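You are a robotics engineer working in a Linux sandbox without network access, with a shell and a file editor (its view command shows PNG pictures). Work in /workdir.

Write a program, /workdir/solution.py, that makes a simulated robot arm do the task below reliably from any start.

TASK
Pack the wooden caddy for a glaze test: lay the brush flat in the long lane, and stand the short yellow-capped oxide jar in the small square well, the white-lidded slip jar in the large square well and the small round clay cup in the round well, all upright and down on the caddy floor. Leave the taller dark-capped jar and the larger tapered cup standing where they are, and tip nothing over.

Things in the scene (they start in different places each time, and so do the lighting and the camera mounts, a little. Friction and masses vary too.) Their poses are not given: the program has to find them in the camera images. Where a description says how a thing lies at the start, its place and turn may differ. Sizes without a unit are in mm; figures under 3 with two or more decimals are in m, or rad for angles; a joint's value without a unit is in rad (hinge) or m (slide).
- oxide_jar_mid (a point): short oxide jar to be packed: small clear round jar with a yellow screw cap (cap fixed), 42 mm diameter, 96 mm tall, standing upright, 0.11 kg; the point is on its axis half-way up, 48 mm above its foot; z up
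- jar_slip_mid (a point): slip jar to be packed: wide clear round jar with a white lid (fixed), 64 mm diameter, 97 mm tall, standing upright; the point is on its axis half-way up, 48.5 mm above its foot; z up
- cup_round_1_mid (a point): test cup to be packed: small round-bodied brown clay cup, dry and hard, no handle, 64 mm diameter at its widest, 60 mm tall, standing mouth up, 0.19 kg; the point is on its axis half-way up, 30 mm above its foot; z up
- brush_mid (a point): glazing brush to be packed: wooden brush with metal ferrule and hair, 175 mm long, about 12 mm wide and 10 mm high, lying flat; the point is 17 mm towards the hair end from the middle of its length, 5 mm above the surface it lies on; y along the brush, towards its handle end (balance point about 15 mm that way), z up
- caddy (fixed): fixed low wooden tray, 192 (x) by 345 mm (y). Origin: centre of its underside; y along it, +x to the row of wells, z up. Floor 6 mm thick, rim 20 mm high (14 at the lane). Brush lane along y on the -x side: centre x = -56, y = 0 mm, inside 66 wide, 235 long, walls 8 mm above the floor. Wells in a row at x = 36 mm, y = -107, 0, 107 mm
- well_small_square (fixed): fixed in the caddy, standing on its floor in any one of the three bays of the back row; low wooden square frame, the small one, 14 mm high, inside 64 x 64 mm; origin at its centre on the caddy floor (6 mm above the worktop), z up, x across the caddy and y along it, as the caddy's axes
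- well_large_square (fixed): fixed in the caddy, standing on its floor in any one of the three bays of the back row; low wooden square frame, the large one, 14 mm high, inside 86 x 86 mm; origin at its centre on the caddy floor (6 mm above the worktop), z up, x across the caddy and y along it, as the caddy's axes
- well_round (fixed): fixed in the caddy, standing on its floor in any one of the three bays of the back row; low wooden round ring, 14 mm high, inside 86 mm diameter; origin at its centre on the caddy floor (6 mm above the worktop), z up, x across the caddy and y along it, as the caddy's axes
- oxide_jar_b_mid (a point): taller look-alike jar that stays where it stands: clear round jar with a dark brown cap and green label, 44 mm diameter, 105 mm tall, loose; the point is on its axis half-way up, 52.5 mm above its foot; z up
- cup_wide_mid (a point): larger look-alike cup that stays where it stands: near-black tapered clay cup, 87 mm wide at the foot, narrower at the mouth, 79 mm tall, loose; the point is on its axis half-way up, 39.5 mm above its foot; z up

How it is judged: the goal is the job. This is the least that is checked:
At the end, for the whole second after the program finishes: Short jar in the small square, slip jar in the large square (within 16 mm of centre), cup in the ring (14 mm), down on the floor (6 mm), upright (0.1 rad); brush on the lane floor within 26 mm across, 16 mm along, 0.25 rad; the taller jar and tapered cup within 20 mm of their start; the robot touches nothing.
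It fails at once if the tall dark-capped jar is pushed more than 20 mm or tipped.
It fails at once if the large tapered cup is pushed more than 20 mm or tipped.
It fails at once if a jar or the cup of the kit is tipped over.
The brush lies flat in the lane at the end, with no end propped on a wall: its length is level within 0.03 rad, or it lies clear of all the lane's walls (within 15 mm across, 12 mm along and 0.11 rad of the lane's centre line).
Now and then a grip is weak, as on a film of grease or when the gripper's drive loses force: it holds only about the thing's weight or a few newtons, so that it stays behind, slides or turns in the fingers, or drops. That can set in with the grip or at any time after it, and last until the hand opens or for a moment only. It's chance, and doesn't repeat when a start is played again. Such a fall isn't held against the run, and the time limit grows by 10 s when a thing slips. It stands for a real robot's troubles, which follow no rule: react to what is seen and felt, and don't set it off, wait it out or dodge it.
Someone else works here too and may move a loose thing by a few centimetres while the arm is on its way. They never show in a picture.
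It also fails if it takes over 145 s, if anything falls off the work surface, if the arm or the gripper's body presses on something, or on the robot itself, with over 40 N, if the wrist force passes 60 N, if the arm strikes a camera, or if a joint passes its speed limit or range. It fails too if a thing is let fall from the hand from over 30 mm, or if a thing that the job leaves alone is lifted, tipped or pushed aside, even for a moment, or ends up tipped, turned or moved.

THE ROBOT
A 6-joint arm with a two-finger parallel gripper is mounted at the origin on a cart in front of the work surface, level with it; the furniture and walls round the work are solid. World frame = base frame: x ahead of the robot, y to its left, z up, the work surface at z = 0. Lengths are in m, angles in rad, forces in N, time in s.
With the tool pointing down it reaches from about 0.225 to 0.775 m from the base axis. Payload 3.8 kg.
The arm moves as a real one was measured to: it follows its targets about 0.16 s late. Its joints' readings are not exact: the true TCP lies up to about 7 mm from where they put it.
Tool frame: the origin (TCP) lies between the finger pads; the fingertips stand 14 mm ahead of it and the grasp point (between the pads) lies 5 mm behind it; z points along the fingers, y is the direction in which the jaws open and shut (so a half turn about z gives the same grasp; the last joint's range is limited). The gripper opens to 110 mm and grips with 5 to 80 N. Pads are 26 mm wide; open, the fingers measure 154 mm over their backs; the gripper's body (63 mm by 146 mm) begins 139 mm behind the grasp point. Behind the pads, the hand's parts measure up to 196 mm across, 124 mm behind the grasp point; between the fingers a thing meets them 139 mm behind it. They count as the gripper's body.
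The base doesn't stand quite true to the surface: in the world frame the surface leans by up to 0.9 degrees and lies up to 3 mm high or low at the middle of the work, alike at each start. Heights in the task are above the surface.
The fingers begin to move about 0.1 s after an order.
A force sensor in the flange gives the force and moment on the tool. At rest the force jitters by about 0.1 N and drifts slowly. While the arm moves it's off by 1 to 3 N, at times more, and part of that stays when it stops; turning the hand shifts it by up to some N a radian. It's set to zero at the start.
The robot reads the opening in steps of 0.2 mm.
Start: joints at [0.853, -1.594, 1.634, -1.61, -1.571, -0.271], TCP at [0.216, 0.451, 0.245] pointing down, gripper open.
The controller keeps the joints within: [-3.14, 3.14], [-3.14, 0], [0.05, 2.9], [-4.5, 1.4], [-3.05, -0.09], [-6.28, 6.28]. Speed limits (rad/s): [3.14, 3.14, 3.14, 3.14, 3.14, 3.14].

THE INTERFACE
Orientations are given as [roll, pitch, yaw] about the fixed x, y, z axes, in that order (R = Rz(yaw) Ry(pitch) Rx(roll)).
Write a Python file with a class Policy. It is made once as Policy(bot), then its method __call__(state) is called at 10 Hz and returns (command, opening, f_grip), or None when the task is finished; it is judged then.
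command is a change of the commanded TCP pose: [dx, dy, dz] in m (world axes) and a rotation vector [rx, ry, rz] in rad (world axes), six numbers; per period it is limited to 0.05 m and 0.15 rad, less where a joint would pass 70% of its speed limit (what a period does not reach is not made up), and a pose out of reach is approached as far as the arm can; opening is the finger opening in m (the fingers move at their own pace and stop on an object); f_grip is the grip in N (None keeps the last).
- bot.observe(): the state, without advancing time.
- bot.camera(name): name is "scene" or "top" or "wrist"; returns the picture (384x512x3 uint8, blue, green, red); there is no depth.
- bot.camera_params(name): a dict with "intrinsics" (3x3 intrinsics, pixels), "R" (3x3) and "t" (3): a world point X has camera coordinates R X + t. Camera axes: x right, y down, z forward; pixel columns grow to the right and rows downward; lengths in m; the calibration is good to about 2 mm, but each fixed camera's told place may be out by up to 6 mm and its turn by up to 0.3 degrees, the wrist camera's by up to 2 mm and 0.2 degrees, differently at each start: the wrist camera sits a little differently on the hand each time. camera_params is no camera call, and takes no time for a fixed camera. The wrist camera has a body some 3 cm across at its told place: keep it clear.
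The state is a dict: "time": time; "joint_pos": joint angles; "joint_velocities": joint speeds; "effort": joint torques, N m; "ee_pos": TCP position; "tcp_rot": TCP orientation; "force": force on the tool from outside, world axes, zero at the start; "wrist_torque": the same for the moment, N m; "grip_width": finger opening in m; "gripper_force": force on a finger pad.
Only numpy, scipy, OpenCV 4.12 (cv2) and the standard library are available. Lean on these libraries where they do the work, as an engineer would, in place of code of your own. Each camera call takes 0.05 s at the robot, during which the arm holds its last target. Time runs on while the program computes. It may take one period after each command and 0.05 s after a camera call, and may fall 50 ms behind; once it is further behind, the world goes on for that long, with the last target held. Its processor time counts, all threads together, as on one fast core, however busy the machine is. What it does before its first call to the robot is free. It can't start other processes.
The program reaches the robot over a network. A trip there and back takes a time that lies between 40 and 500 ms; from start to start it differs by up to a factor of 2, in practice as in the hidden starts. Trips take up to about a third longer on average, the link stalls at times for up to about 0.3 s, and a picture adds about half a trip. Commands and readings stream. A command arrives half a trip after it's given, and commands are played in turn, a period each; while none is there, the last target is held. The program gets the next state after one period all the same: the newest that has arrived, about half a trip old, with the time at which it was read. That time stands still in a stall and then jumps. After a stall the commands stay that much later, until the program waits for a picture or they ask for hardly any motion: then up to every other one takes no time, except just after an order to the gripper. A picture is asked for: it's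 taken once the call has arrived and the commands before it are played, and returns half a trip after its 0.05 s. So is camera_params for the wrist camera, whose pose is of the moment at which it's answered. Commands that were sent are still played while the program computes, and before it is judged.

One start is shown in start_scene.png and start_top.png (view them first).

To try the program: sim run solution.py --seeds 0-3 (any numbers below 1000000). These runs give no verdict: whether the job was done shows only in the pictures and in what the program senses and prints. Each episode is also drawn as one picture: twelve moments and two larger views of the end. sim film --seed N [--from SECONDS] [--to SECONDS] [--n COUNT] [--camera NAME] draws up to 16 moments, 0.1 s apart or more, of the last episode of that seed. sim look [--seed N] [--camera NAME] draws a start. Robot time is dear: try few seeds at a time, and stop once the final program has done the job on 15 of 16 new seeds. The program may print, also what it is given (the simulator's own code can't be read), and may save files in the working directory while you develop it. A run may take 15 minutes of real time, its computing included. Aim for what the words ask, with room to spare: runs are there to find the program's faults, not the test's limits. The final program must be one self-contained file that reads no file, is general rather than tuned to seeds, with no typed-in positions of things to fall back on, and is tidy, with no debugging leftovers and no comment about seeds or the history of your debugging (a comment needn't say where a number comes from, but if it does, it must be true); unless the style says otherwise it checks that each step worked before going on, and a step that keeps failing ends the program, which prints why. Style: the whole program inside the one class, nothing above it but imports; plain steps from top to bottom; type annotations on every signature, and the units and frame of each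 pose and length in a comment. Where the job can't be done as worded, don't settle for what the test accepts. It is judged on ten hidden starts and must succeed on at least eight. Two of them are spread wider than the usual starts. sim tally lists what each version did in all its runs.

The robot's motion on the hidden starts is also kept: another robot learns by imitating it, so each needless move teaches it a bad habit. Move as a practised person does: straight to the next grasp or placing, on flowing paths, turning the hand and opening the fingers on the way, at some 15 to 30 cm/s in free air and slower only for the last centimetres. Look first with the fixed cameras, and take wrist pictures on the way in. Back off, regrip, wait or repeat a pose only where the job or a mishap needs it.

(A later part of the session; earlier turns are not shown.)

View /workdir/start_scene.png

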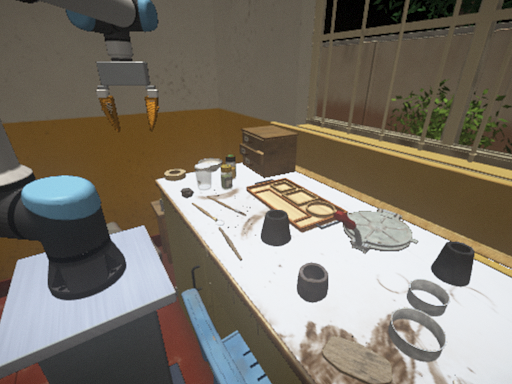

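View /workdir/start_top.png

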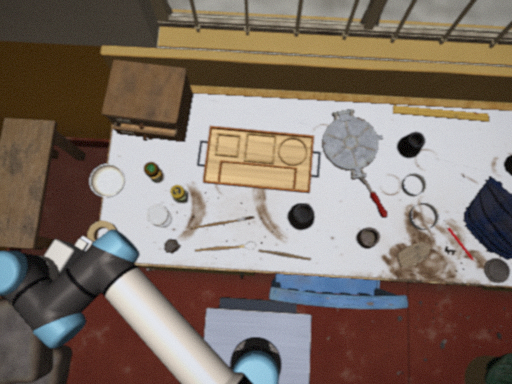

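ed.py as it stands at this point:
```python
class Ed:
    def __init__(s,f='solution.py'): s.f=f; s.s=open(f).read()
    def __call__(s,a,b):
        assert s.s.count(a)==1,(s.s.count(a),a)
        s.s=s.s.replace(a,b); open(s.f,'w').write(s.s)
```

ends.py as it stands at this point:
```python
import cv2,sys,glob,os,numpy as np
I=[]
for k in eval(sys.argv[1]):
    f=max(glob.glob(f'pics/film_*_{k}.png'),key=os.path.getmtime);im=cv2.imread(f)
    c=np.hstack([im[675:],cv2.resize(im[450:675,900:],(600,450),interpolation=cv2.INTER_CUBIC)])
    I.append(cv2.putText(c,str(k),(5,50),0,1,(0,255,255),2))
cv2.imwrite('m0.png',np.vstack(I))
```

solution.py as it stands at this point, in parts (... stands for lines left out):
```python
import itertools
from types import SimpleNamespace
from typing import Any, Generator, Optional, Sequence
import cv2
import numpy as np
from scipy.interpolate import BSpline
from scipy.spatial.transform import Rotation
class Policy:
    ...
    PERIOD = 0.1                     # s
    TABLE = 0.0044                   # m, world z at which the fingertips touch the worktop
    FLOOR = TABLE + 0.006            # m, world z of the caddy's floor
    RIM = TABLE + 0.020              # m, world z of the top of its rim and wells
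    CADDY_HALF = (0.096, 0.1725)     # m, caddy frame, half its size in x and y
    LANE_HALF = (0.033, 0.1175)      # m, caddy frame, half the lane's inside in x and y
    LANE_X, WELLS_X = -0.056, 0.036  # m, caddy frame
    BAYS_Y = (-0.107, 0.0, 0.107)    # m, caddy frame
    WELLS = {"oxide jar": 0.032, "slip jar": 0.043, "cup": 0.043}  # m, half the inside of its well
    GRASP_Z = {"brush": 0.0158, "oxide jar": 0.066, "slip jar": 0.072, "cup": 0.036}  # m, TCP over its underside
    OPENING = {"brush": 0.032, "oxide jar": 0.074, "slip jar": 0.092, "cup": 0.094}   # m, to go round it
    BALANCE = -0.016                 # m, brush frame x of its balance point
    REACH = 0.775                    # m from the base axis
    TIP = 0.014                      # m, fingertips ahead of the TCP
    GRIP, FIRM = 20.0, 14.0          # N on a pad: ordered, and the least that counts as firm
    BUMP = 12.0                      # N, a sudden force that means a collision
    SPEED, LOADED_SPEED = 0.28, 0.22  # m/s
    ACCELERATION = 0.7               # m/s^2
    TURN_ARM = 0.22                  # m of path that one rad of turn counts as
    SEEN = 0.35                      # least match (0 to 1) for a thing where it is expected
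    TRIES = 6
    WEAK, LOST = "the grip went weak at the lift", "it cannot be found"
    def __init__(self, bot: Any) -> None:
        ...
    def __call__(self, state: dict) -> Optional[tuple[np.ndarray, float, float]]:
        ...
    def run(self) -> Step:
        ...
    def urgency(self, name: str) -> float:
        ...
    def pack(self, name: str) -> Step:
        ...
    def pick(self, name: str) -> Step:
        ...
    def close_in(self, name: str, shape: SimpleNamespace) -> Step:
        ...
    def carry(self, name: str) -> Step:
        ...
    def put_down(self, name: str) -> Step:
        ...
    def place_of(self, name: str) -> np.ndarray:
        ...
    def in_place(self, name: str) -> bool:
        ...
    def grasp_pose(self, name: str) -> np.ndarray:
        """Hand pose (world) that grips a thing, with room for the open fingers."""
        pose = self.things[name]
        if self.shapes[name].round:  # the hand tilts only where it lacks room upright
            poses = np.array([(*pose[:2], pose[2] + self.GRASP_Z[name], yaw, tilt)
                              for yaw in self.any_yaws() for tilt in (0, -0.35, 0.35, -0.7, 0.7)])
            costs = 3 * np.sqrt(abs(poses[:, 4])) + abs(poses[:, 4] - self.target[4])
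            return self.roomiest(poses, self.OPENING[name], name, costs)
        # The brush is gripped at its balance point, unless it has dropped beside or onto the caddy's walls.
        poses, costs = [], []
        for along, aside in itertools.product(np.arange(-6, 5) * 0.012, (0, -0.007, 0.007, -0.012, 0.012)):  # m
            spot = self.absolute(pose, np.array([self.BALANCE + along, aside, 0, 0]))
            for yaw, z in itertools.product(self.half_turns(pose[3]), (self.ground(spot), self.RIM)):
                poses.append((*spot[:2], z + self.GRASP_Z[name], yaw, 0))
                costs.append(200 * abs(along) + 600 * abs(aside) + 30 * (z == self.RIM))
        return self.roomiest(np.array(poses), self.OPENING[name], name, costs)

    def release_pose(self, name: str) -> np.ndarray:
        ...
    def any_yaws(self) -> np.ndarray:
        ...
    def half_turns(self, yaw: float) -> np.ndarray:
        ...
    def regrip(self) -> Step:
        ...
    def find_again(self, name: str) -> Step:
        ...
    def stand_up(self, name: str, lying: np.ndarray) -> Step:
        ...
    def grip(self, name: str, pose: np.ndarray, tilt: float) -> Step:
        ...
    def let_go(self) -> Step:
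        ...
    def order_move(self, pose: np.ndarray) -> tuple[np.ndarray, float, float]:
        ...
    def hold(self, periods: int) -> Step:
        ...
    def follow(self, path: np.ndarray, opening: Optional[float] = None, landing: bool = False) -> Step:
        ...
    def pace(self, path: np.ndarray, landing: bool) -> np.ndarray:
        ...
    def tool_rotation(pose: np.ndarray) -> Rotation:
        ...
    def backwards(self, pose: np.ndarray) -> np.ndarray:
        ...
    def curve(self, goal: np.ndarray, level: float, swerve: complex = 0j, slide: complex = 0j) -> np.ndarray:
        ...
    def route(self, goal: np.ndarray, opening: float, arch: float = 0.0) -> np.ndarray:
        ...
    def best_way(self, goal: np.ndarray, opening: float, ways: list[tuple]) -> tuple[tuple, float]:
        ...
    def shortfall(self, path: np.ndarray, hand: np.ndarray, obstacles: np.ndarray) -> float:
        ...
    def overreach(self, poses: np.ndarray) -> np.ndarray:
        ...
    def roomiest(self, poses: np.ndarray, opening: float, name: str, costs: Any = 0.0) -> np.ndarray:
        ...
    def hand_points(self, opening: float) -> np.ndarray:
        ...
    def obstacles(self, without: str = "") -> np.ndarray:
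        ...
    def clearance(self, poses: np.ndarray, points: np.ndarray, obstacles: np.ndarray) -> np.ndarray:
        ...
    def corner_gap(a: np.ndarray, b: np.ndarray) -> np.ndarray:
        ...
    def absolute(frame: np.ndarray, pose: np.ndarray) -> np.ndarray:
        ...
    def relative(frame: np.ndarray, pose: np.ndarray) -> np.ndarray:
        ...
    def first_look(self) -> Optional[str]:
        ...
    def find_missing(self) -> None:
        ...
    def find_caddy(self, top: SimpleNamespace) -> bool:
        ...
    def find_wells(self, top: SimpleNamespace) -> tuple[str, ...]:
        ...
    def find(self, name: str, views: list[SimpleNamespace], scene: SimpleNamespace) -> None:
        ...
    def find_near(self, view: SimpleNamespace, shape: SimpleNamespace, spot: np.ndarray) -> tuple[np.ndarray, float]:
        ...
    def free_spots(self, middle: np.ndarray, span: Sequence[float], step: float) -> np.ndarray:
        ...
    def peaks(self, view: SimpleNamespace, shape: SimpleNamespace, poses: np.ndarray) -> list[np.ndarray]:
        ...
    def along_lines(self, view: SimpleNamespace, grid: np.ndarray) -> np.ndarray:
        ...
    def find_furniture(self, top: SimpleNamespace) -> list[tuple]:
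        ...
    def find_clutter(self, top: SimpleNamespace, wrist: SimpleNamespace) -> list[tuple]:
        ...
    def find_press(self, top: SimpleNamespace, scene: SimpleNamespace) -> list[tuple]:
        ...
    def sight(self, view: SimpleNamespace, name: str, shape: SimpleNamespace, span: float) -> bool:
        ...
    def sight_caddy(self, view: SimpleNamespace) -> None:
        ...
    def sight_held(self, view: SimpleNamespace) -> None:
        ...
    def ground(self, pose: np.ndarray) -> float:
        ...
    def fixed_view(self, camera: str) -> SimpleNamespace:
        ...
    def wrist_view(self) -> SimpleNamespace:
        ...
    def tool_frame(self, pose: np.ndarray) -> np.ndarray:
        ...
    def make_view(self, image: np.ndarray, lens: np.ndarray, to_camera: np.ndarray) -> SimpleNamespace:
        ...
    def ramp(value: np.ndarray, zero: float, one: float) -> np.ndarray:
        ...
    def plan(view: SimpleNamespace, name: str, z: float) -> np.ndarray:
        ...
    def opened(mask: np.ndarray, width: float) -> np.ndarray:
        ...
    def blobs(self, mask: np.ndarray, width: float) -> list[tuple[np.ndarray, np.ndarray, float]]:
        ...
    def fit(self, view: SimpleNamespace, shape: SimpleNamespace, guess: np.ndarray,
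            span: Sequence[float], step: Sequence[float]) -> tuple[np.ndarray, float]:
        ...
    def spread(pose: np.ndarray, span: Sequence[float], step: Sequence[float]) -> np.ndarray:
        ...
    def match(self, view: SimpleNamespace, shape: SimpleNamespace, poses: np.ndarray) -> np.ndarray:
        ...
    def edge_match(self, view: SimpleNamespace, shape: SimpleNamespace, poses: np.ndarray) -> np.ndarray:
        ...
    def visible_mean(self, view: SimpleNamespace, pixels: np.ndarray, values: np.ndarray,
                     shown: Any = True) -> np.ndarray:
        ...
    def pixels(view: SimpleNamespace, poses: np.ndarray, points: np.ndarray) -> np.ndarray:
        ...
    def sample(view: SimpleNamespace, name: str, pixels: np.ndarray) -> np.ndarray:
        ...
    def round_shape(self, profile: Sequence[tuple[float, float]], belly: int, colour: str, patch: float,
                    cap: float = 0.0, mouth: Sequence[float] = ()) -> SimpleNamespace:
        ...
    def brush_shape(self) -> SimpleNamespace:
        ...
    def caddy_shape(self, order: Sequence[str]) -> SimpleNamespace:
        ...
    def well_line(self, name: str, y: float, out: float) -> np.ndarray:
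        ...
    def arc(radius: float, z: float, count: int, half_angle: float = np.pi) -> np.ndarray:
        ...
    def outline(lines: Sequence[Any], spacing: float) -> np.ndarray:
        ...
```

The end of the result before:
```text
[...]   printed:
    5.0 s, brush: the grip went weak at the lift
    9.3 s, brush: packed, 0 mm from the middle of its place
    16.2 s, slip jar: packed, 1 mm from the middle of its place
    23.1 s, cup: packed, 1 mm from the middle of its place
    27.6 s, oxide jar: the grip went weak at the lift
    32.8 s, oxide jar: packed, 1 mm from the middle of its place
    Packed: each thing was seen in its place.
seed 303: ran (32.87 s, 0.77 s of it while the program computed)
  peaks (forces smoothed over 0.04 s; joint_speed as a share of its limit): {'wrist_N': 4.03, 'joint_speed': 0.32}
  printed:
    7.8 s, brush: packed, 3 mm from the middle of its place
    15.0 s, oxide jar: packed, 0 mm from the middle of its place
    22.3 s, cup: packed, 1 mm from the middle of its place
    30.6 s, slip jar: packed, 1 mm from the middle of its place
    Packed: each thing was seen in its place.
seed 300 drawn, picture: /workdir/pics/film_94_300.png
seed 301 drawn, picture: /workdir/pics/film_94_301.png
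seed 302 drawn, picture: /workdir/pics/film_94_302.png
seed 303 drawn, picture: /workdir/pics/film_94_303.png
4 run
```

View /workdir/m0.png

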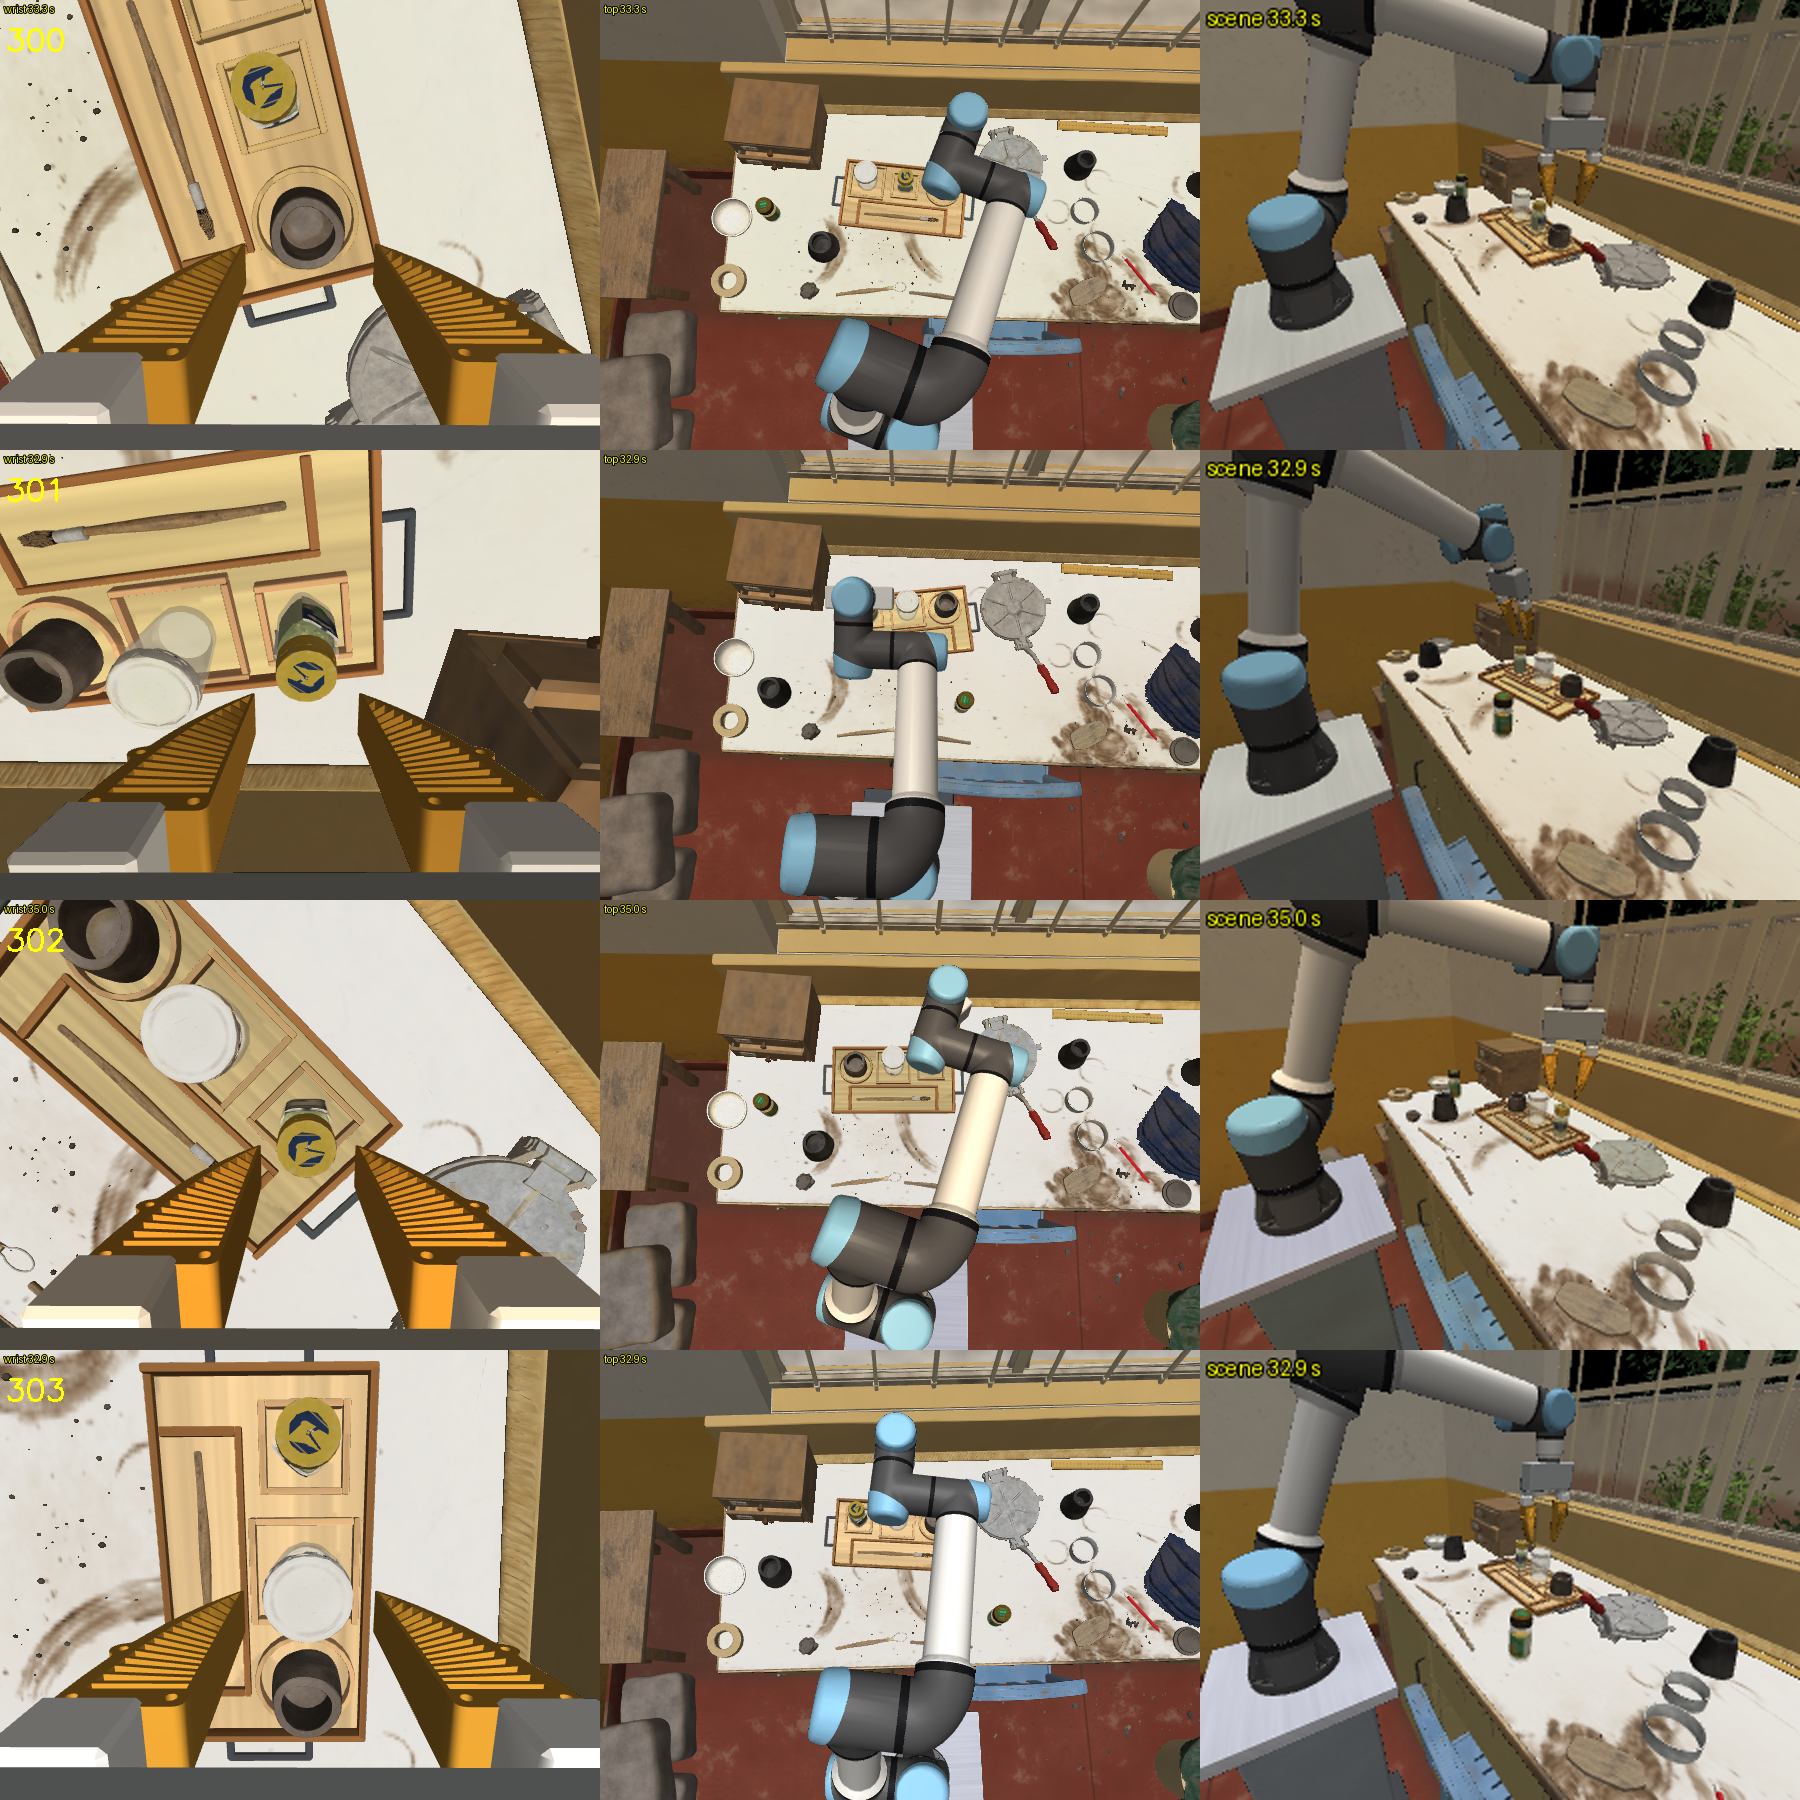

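```bash
cd /workdir && cp solution.py v3.py && python3 - <<'E'
from ed import Ed
import ast
rep=Ed()
rep("# The brush is gripped at its balance point, unless it has dropped beside or onto the caddy's walls.","# The brush is gripped at its balance point, unless a wall or a neighbour leaves the fingers no room there.")
print('same code:',ast.dump(ast.parse(open('solution.py').read()))==ast.dump(ast.parse(open('v3.py').read())))
E
md5sum solution.py; sim run solution.py --seeds 304-307 && python3 ends.py 'range(304,308)'
```

View /workdir/m0.png

```text
same code: True
186d820e40618cf4c733da86a7669466  solution.py
seed 304: ran (33.23 s, 0.73 s of it while the program computed)
  peaks (forces smoothed over 0.04 s; joint_speed as a share of its limit): {'wrist_N': 5.8, 'joint_speed': 0.25}
  printed:
    8.0 s, brush: packed, 5 mm from the middle of its place
    15.4 s, cup: packed, 1 mm from the middle of its place
    23.0 s, slip jar: packed, 1 mm from the middle of its place
    31.0 s, oxide jar: packed, 0 mm from the middle of its place
    Packed: each thing was seen in its place.
seed 305: ran (31.38 s, 0.68 s of it while the program computed)
  peaks (forces smoothed over 0.04 s; joint_speed as a share of its limit): {'wrist_N': 4.25, 'joint_speed': 0.34}; upsets: ['oxide_jar was moved 32 mm at 3.0 s']
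  printed:
    7.5 s, brush: packed, 2 mm from the middle of its place
    14.7 s, slip jar: packed, 1 mm from the middle of its place
    21.6 s, oxide jar: packed, 0 mm from the middle of its place
    28.8 s, cup: packed, 1 mm from the middle of its place
    Packed: each thing was seen in its place.
seed 306: ran (34.78 s, 0.71 s of it while the program computed)
  peaks (forces smoothed over 0.04 s; joint_speed as a share of its limit): {'wrist_N': 4.36, 'joint_speed': 0.27}; upsets: ['oxide_jar was moved 31 mm at 3.4 s']
  printed:
    8.0 s, brush: packed, 1 mm from the middle of its place
    15.7 s, oxide jar: packed, 1 mm from the middle of its place
    23.6 s, cup: packed, 1 mm from the middle of its place
    32.5 s, slip jar: packed, 1 mm from the middle of its place
    Packed: each thing was seen in its place.
seed 307: ran (35.07 s, 0.71 s of it while the program computed)
  peaks (forces smoothed over 0.04 s; joint_speed as a share of its limit): {'wrist_N': 5.63, 'joint_speed': 0.31}
  printed:
    7.8 s, brush: packed, 2 mm from the middle of its place
    15.7 s, slip jar: packed, 1 mm from the middle of its place
    24.1 s, oxide jar: packed, 2 mm from the middle of its place
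    32.7 s, cup: packed, 1 mm from the middle of its place
    Packed: each thing was seen in its place.
seed 304 drawn, picture: /workdir/pics/film_98_304.png
seed 305 drawn, picture: /workdir/pics/film_98_305.png
seed 306 drawn, picture: /workdir/pics/film_98_306.png
seed 307 drawn, picture: /workdir/pics/film_98_307.png
4 run
```

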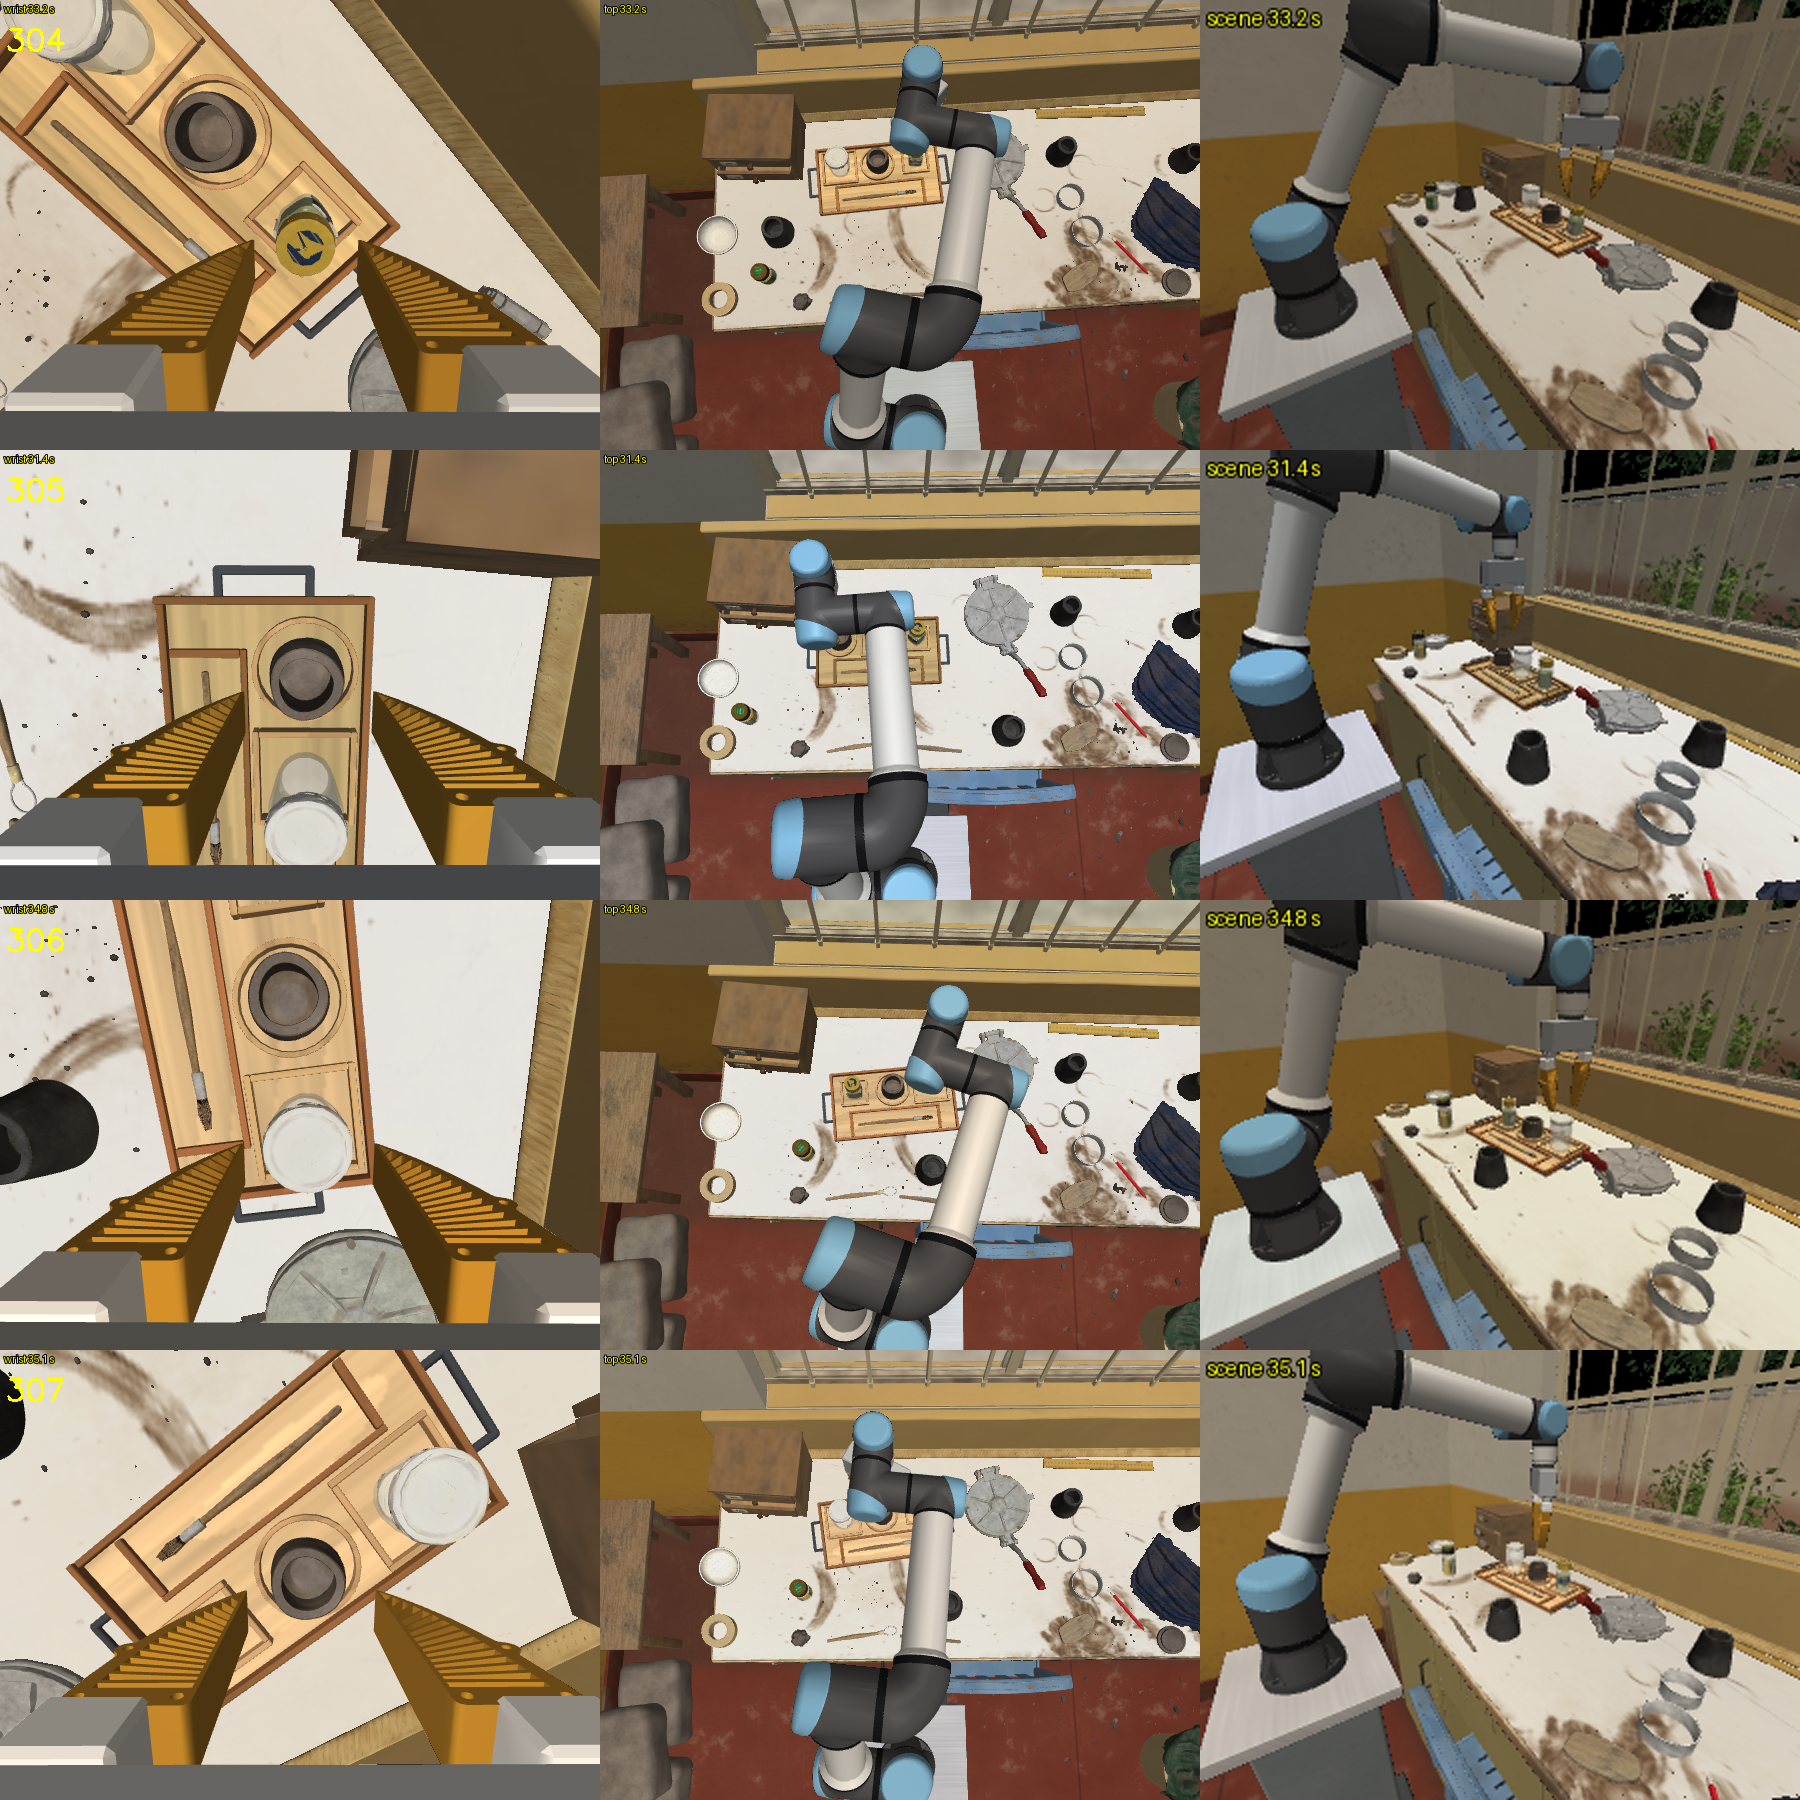

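```bash
cd /workdir && sim run solution.py --seeds 308-311 && python3 ends.py 'range(308,312)'
```

View /workdir/m0.png

```text
seed 308: ran (33.96 s, 0.7 s of it while the program computed)
  peaks (forces smoothed over 0.04 s; joint_speed as a share of its limit): {'wrist_N': 3.97, 'joint_speed': 0.29}; upsets: ['oxide_jar was moved 21 mm at 1.9 s']
  printed:
    8.1 s, brush: packed, 2 mm from the middle of its place
    14.9 s, slip jar: packed, 1 mm from the middle of its place
    21.6 s, cup: packed, 1 mm from the middle of its place
    26.4 s, oxide jar: the grip went weak at the lift
    31.8 s, oxide jar: packed, 1 mm from the middle of its place
    Packed: each thing was seen in its place.
seed 309: ran (32.56 s, 0.71 s of it while the program computed)
  peaks (forces smoothed over 0.04 s; joint_speed as a share of its limit): {'wrist_N': 4.9, 'joint_speed': 0.36}
  printed:
    7.8 s, brush: packed, 2 mm from the middle of its place
    15.0 s, slip jar: packed, 1 mm from the middle of its place
    23.0 s, cup: packed, 1 mm from the middle of its place
    30.3 s, oxide jar: packed, 1 mm from the middle of its place
    Packed: each thing was seen in its place.
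seed 310: ran (33.02 s, 0.82 s of it while the program computed)
  peaks (forces smoothed over 0.04 s; joint_speed as a share of its limit): {'wrist_N': 5.87, 'joint_speed': 0.29}
  printed:
    8.2 s, brush: packed, 1 mm from the middle of its place
    15.0 s, oxide jar: packed, 1 mm from the middle of its place
    23.0 s, slip jar: packed, 1 mm from the middle of its place
    30.6 s, cup: packed, 1 mm from the middle of its place
    Packed: each thing was seen in its place.
seed 311: ran (34.69 s, 0.74 s of it while the program computed)
  peaks (forces smoothed over 0.04 s; joint_speed as a share of its limit): {'wrist_N': 5.42, 'joint_speed': 0.31}
  printed:
    7.1 s, brush: packed, 2 mm from the middle of its place
    14.6 s, oxide jar: packed, 0 mm from the middle of its place
    18.6 s, cup: the grip went weak at the lift
    24.7 s, cup: packed, 1 mm from the middle of its place
    32.5 s, slip jar: packed, 2 mm from the middle of its place
    Packed: each thing was seen in its place.
seed 308 drawn, picture: /workdir/pics/film_102_308.png
seed 309 drawn, picture: /workdir/pics/film_102_309.png
seed 310 drawn, picture: /workdir/pics/film_102_310.png
seed 311 drawn, picture: /workdir/pics/film_102_311.png
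4 run
```

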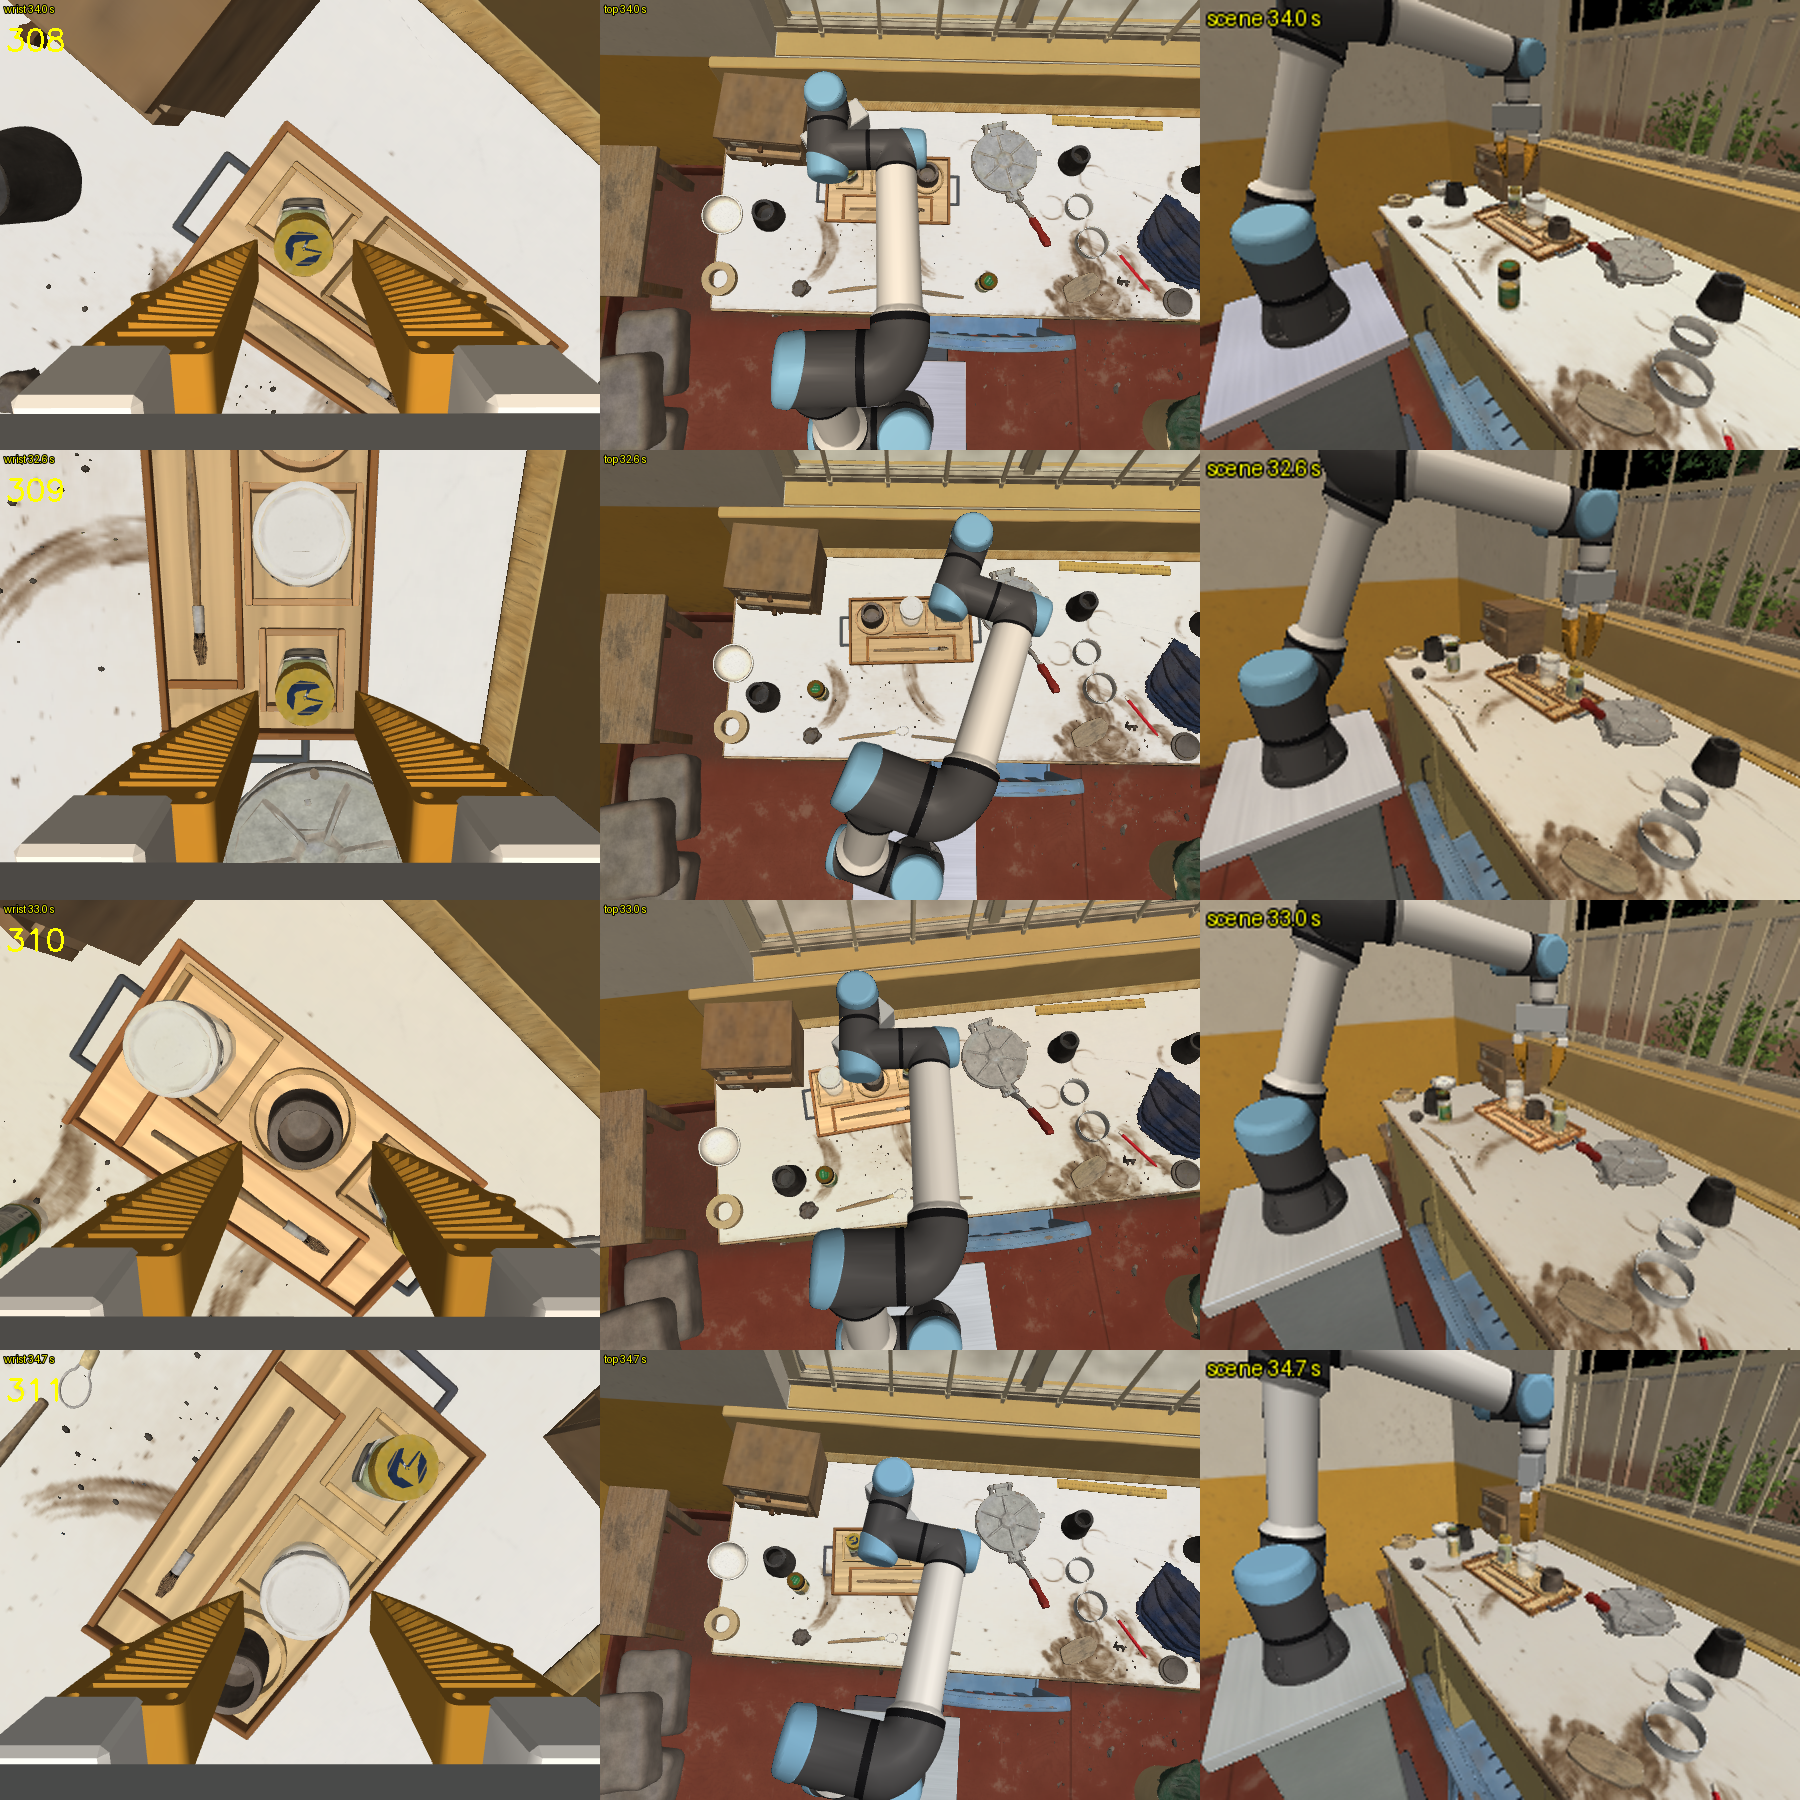

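```bash
cd /workdir && sim run solution.py --seeds 312-315 && python3 ends.py 'range(312,316)'; sim tally | tail -9; md5sum solution.py; wc -l solution.py
```

View /workdir/m0.png

```text
seed 312: ran (38.43 s, 0.8 s of it while the program computed)
  peaks (forces smoothed over 0.04 s; joint_speed as a share of its limit): {'wrist_N': 22.0, 'joint_speed': 0.32}; upsets: ['oxide_jar was moved 31 mm at 9.9 s']
  printed:
    8.4 s, brush: packed, 1 mm from the middle of its place
    12.4 s, cup: it slipped from the fingers
    19.4 s, cup: packed, 1 mm from the middle of its place
    27.3 s, oxide jar: packed, 2 mm from the middle of its place
    36.2 s, slip jar: packed, 1 mm from the middle of its place
    Packed: each thing was seen in its place.
seed 313: ran (34.33 s, 0.83 s of it while the program computed)
  peaks (forces smoothed over 0.04 s; joint_speed as a share of its limit): {'wrist_N': 5.0, 'joint_speed': 0.33}; upsets: ['oxide_jar was moved 16 mm at 1.9 s']
  printed:
    7.9 s, brush: packed, 1 mm from the middle of its place
    15.8 s, cup: packed, 1 mm from the middle of its place
    24.3 s, slip jar: packed, 2 mm from the middle of its place
    32.0 s, oxide jar: packed, 1 mm from the middle of its place
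    Packed: each thing was seen in its place.
seed 314: ran (34.33 s, 0.78 s of it while the program computed)
  peaks (forces smoothed over 0.04 s; joint_speed as a share of its limit): {'wrist_N': 4.54, 'joint_speed': 0.29}; upsets: ['oxide_jar was moved 18 mm at 2.3 s']
  printed:
    7.6 s, brush: packed, 1 mm from the middle of its place
    14.8 s, slip jar: packed, 1 mm from the middle of its place
    22.6 s, cup: packed, 1 mm from the middle of its place
    26.8 s, oxide jar: the grip went weak at the lift
    32.1 s, oxide jar: packed, 1 mm from the middle of its place
    Packed: each thing was seen in its place.
seed 315: ran (32.44 s, 0.79 s of it while the program computed)
  peaks (forces smoothed over 0.04 s; joint_speed as a share of its limit): {'wrist_N': 4.33, 'joint_speed': 0.27}
  printed:
    7.3 s, brush: packed, 0 mm from the middle of its place
    14.4 s, oxide jar: packed, 1 mm from the middle of its place
    22.2 s, cup: packed, 1 mm from the middle of its place
    30.2 s, slip jar: packed, 1 mm from the middle of its place
    Packed: each thing was seen in its place.
seed 312 drawn, picture: /workdir/pics/film_106_312.png
seed 313 drawn, picture: /workdir/pics/film_106_313.png
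seed 314 drawn, picture: /workdir/pics/film_106_314.png
seed 315 drawn, picture: /workdir/pics/film_106_315.png
4 run
version 17, dev.py: 4 runs, on seeds 11,18,22-23; peak wrist force 6 N, highest fall 0 mm, largest shift of a thing to be left alone 0 mm
version 18, drop.py: 2 runs, on seeds 22-23; peak wrist force 6 N, highest fall 46 mm, largest shift of a thing to be left alone 0 mm
version 19, solution.py: 8 runs, on seeds 100-107; peak wrist force 31 N, highest fall 15 mm, largest shift of a thing to be left alone 0 mm
version 20, weak.py: 2 runs, on seeds 18,105; peak wrist force 5 N, highest fall 5 mm, largest shift of a thing to be left alone 0 mm
version 21, solution.py: 8 runs, on seeds 200-207; peak wrist force 36 N, highest fall 0 mm, largest shift of a thing to be left alone 0 mm
version 22, dev.py: 1 runs, on seeds 206; peak wrist force 22 N, highest fall 1 mm, largest shift of a thing to be left alone 0 mm
version 23, dev.py: 3 runs, on seeds 1,3,206; peak wrist force 5 N, highest fall 0 mm, largest shift of a thing to be left alone 0 mm
version 24, solution.py: 4 runs, on seeds 300-303; peak wrist force 22 N, highest fall 0 mm, largest shift of a thing to be left alone 0 mm
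version 25, solution.py as it stands: 12 runs, on seeds 304-315; peak wrist force 22 N, highest fall 2 mm, largest shift of a thing to be left alone 0 mm
186d820e40618cf4c733da86a7669466  solution.py
950 solution.py
```

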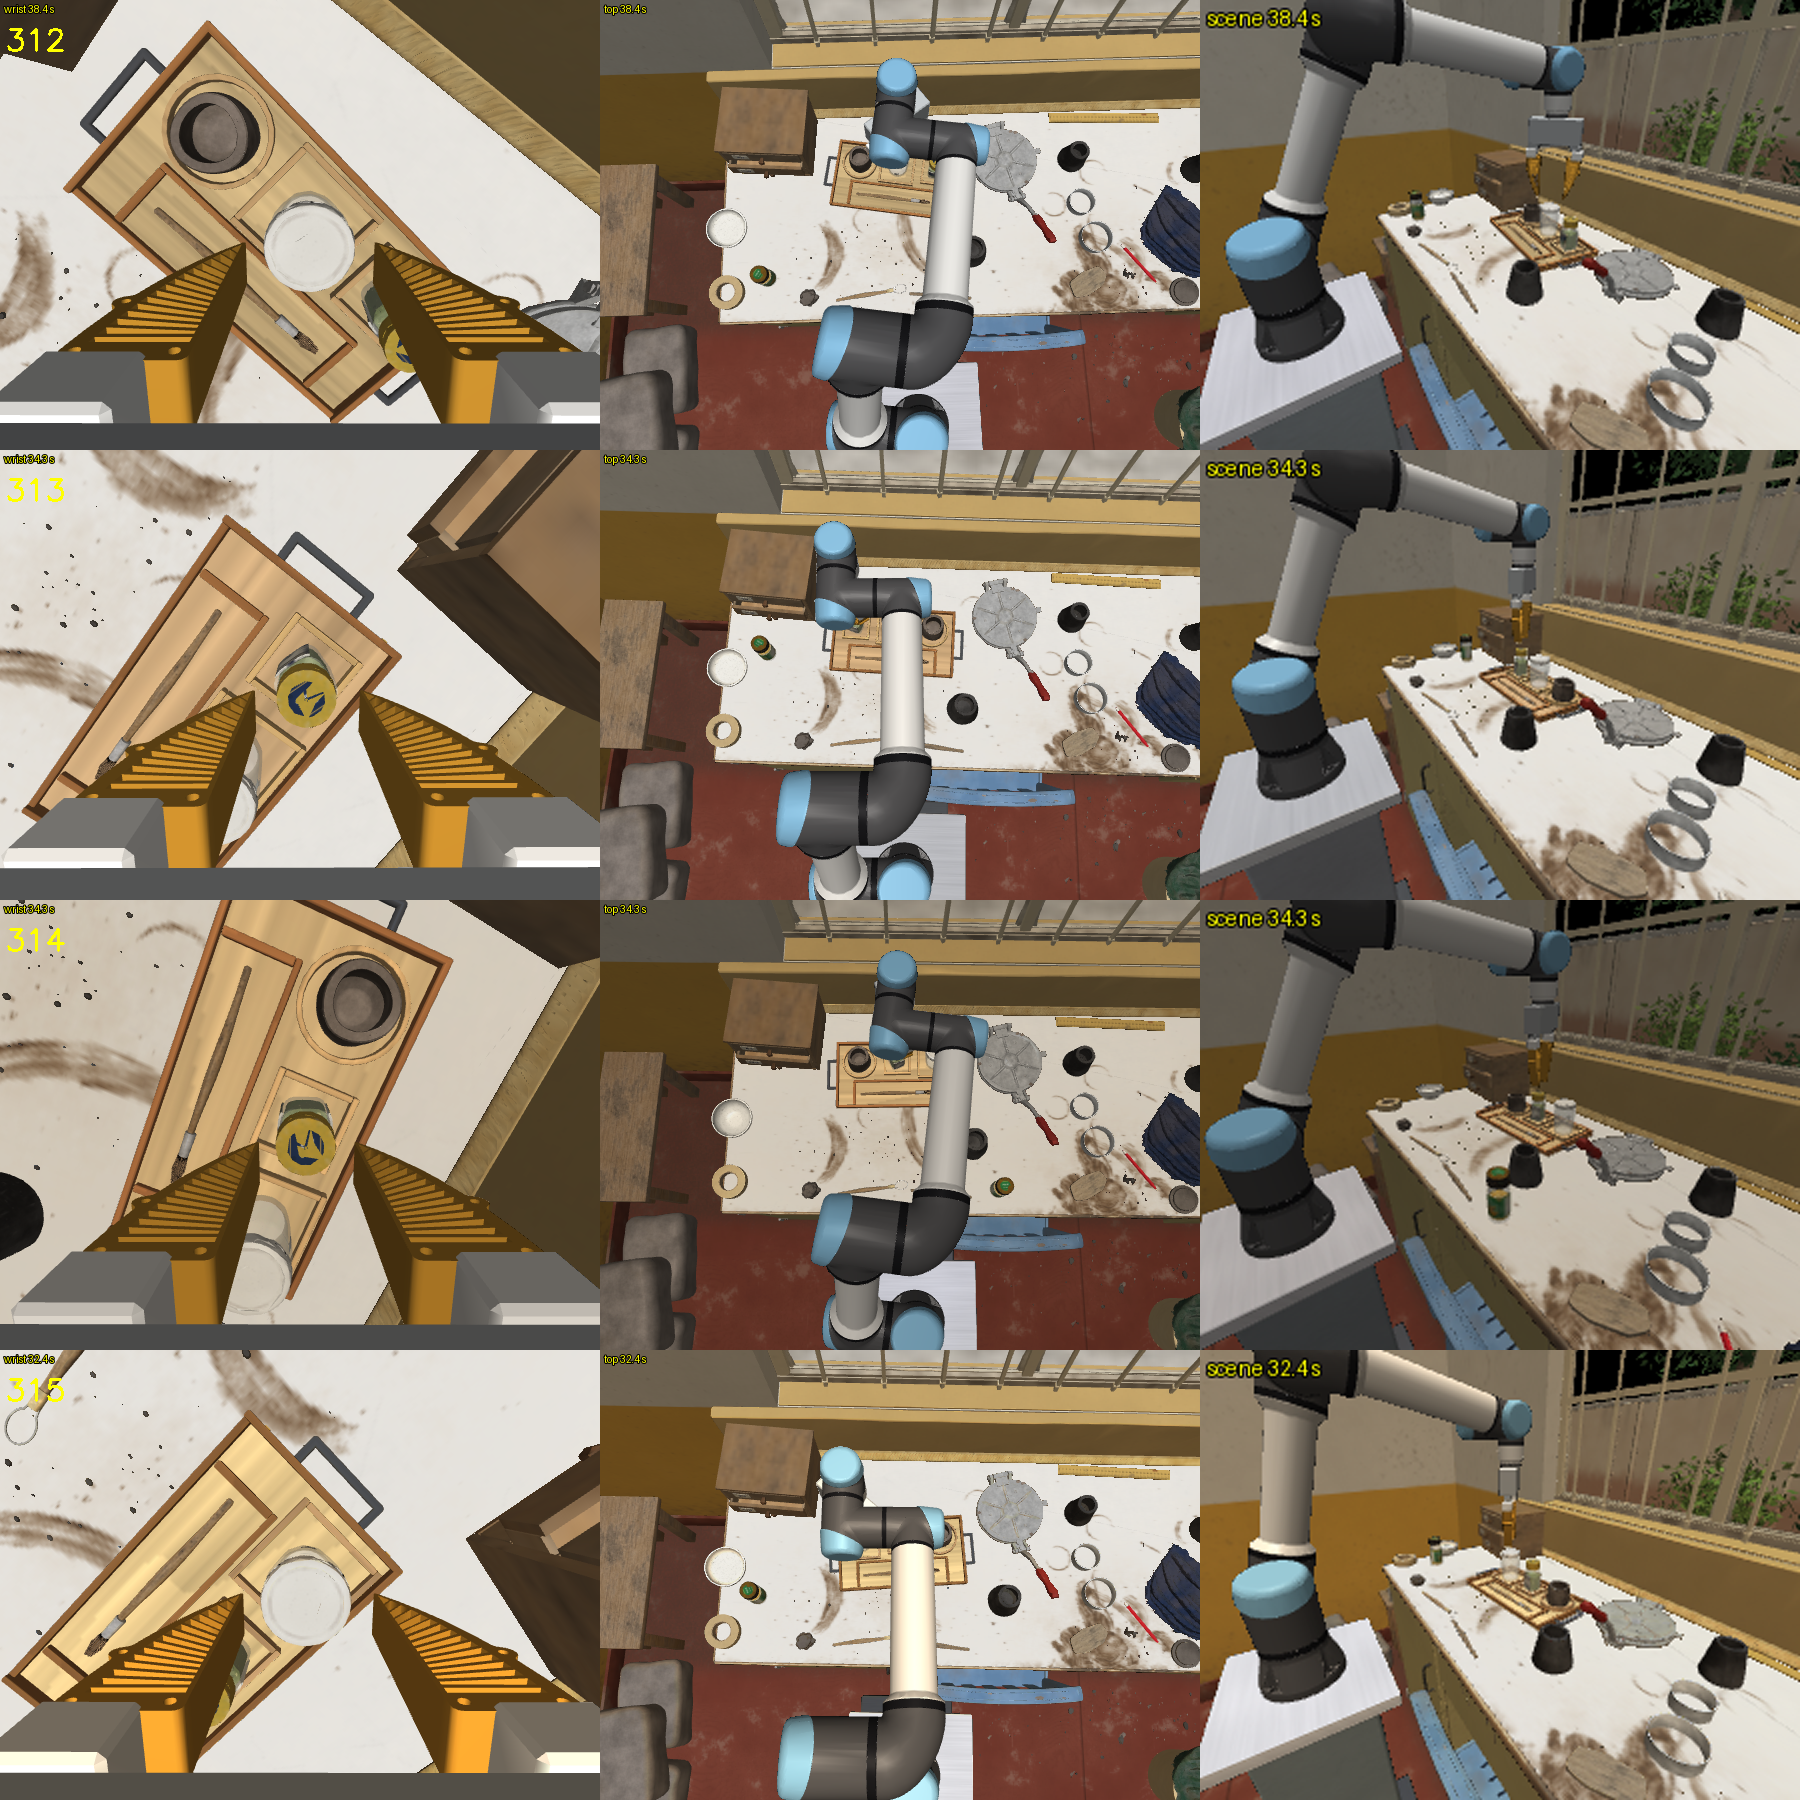

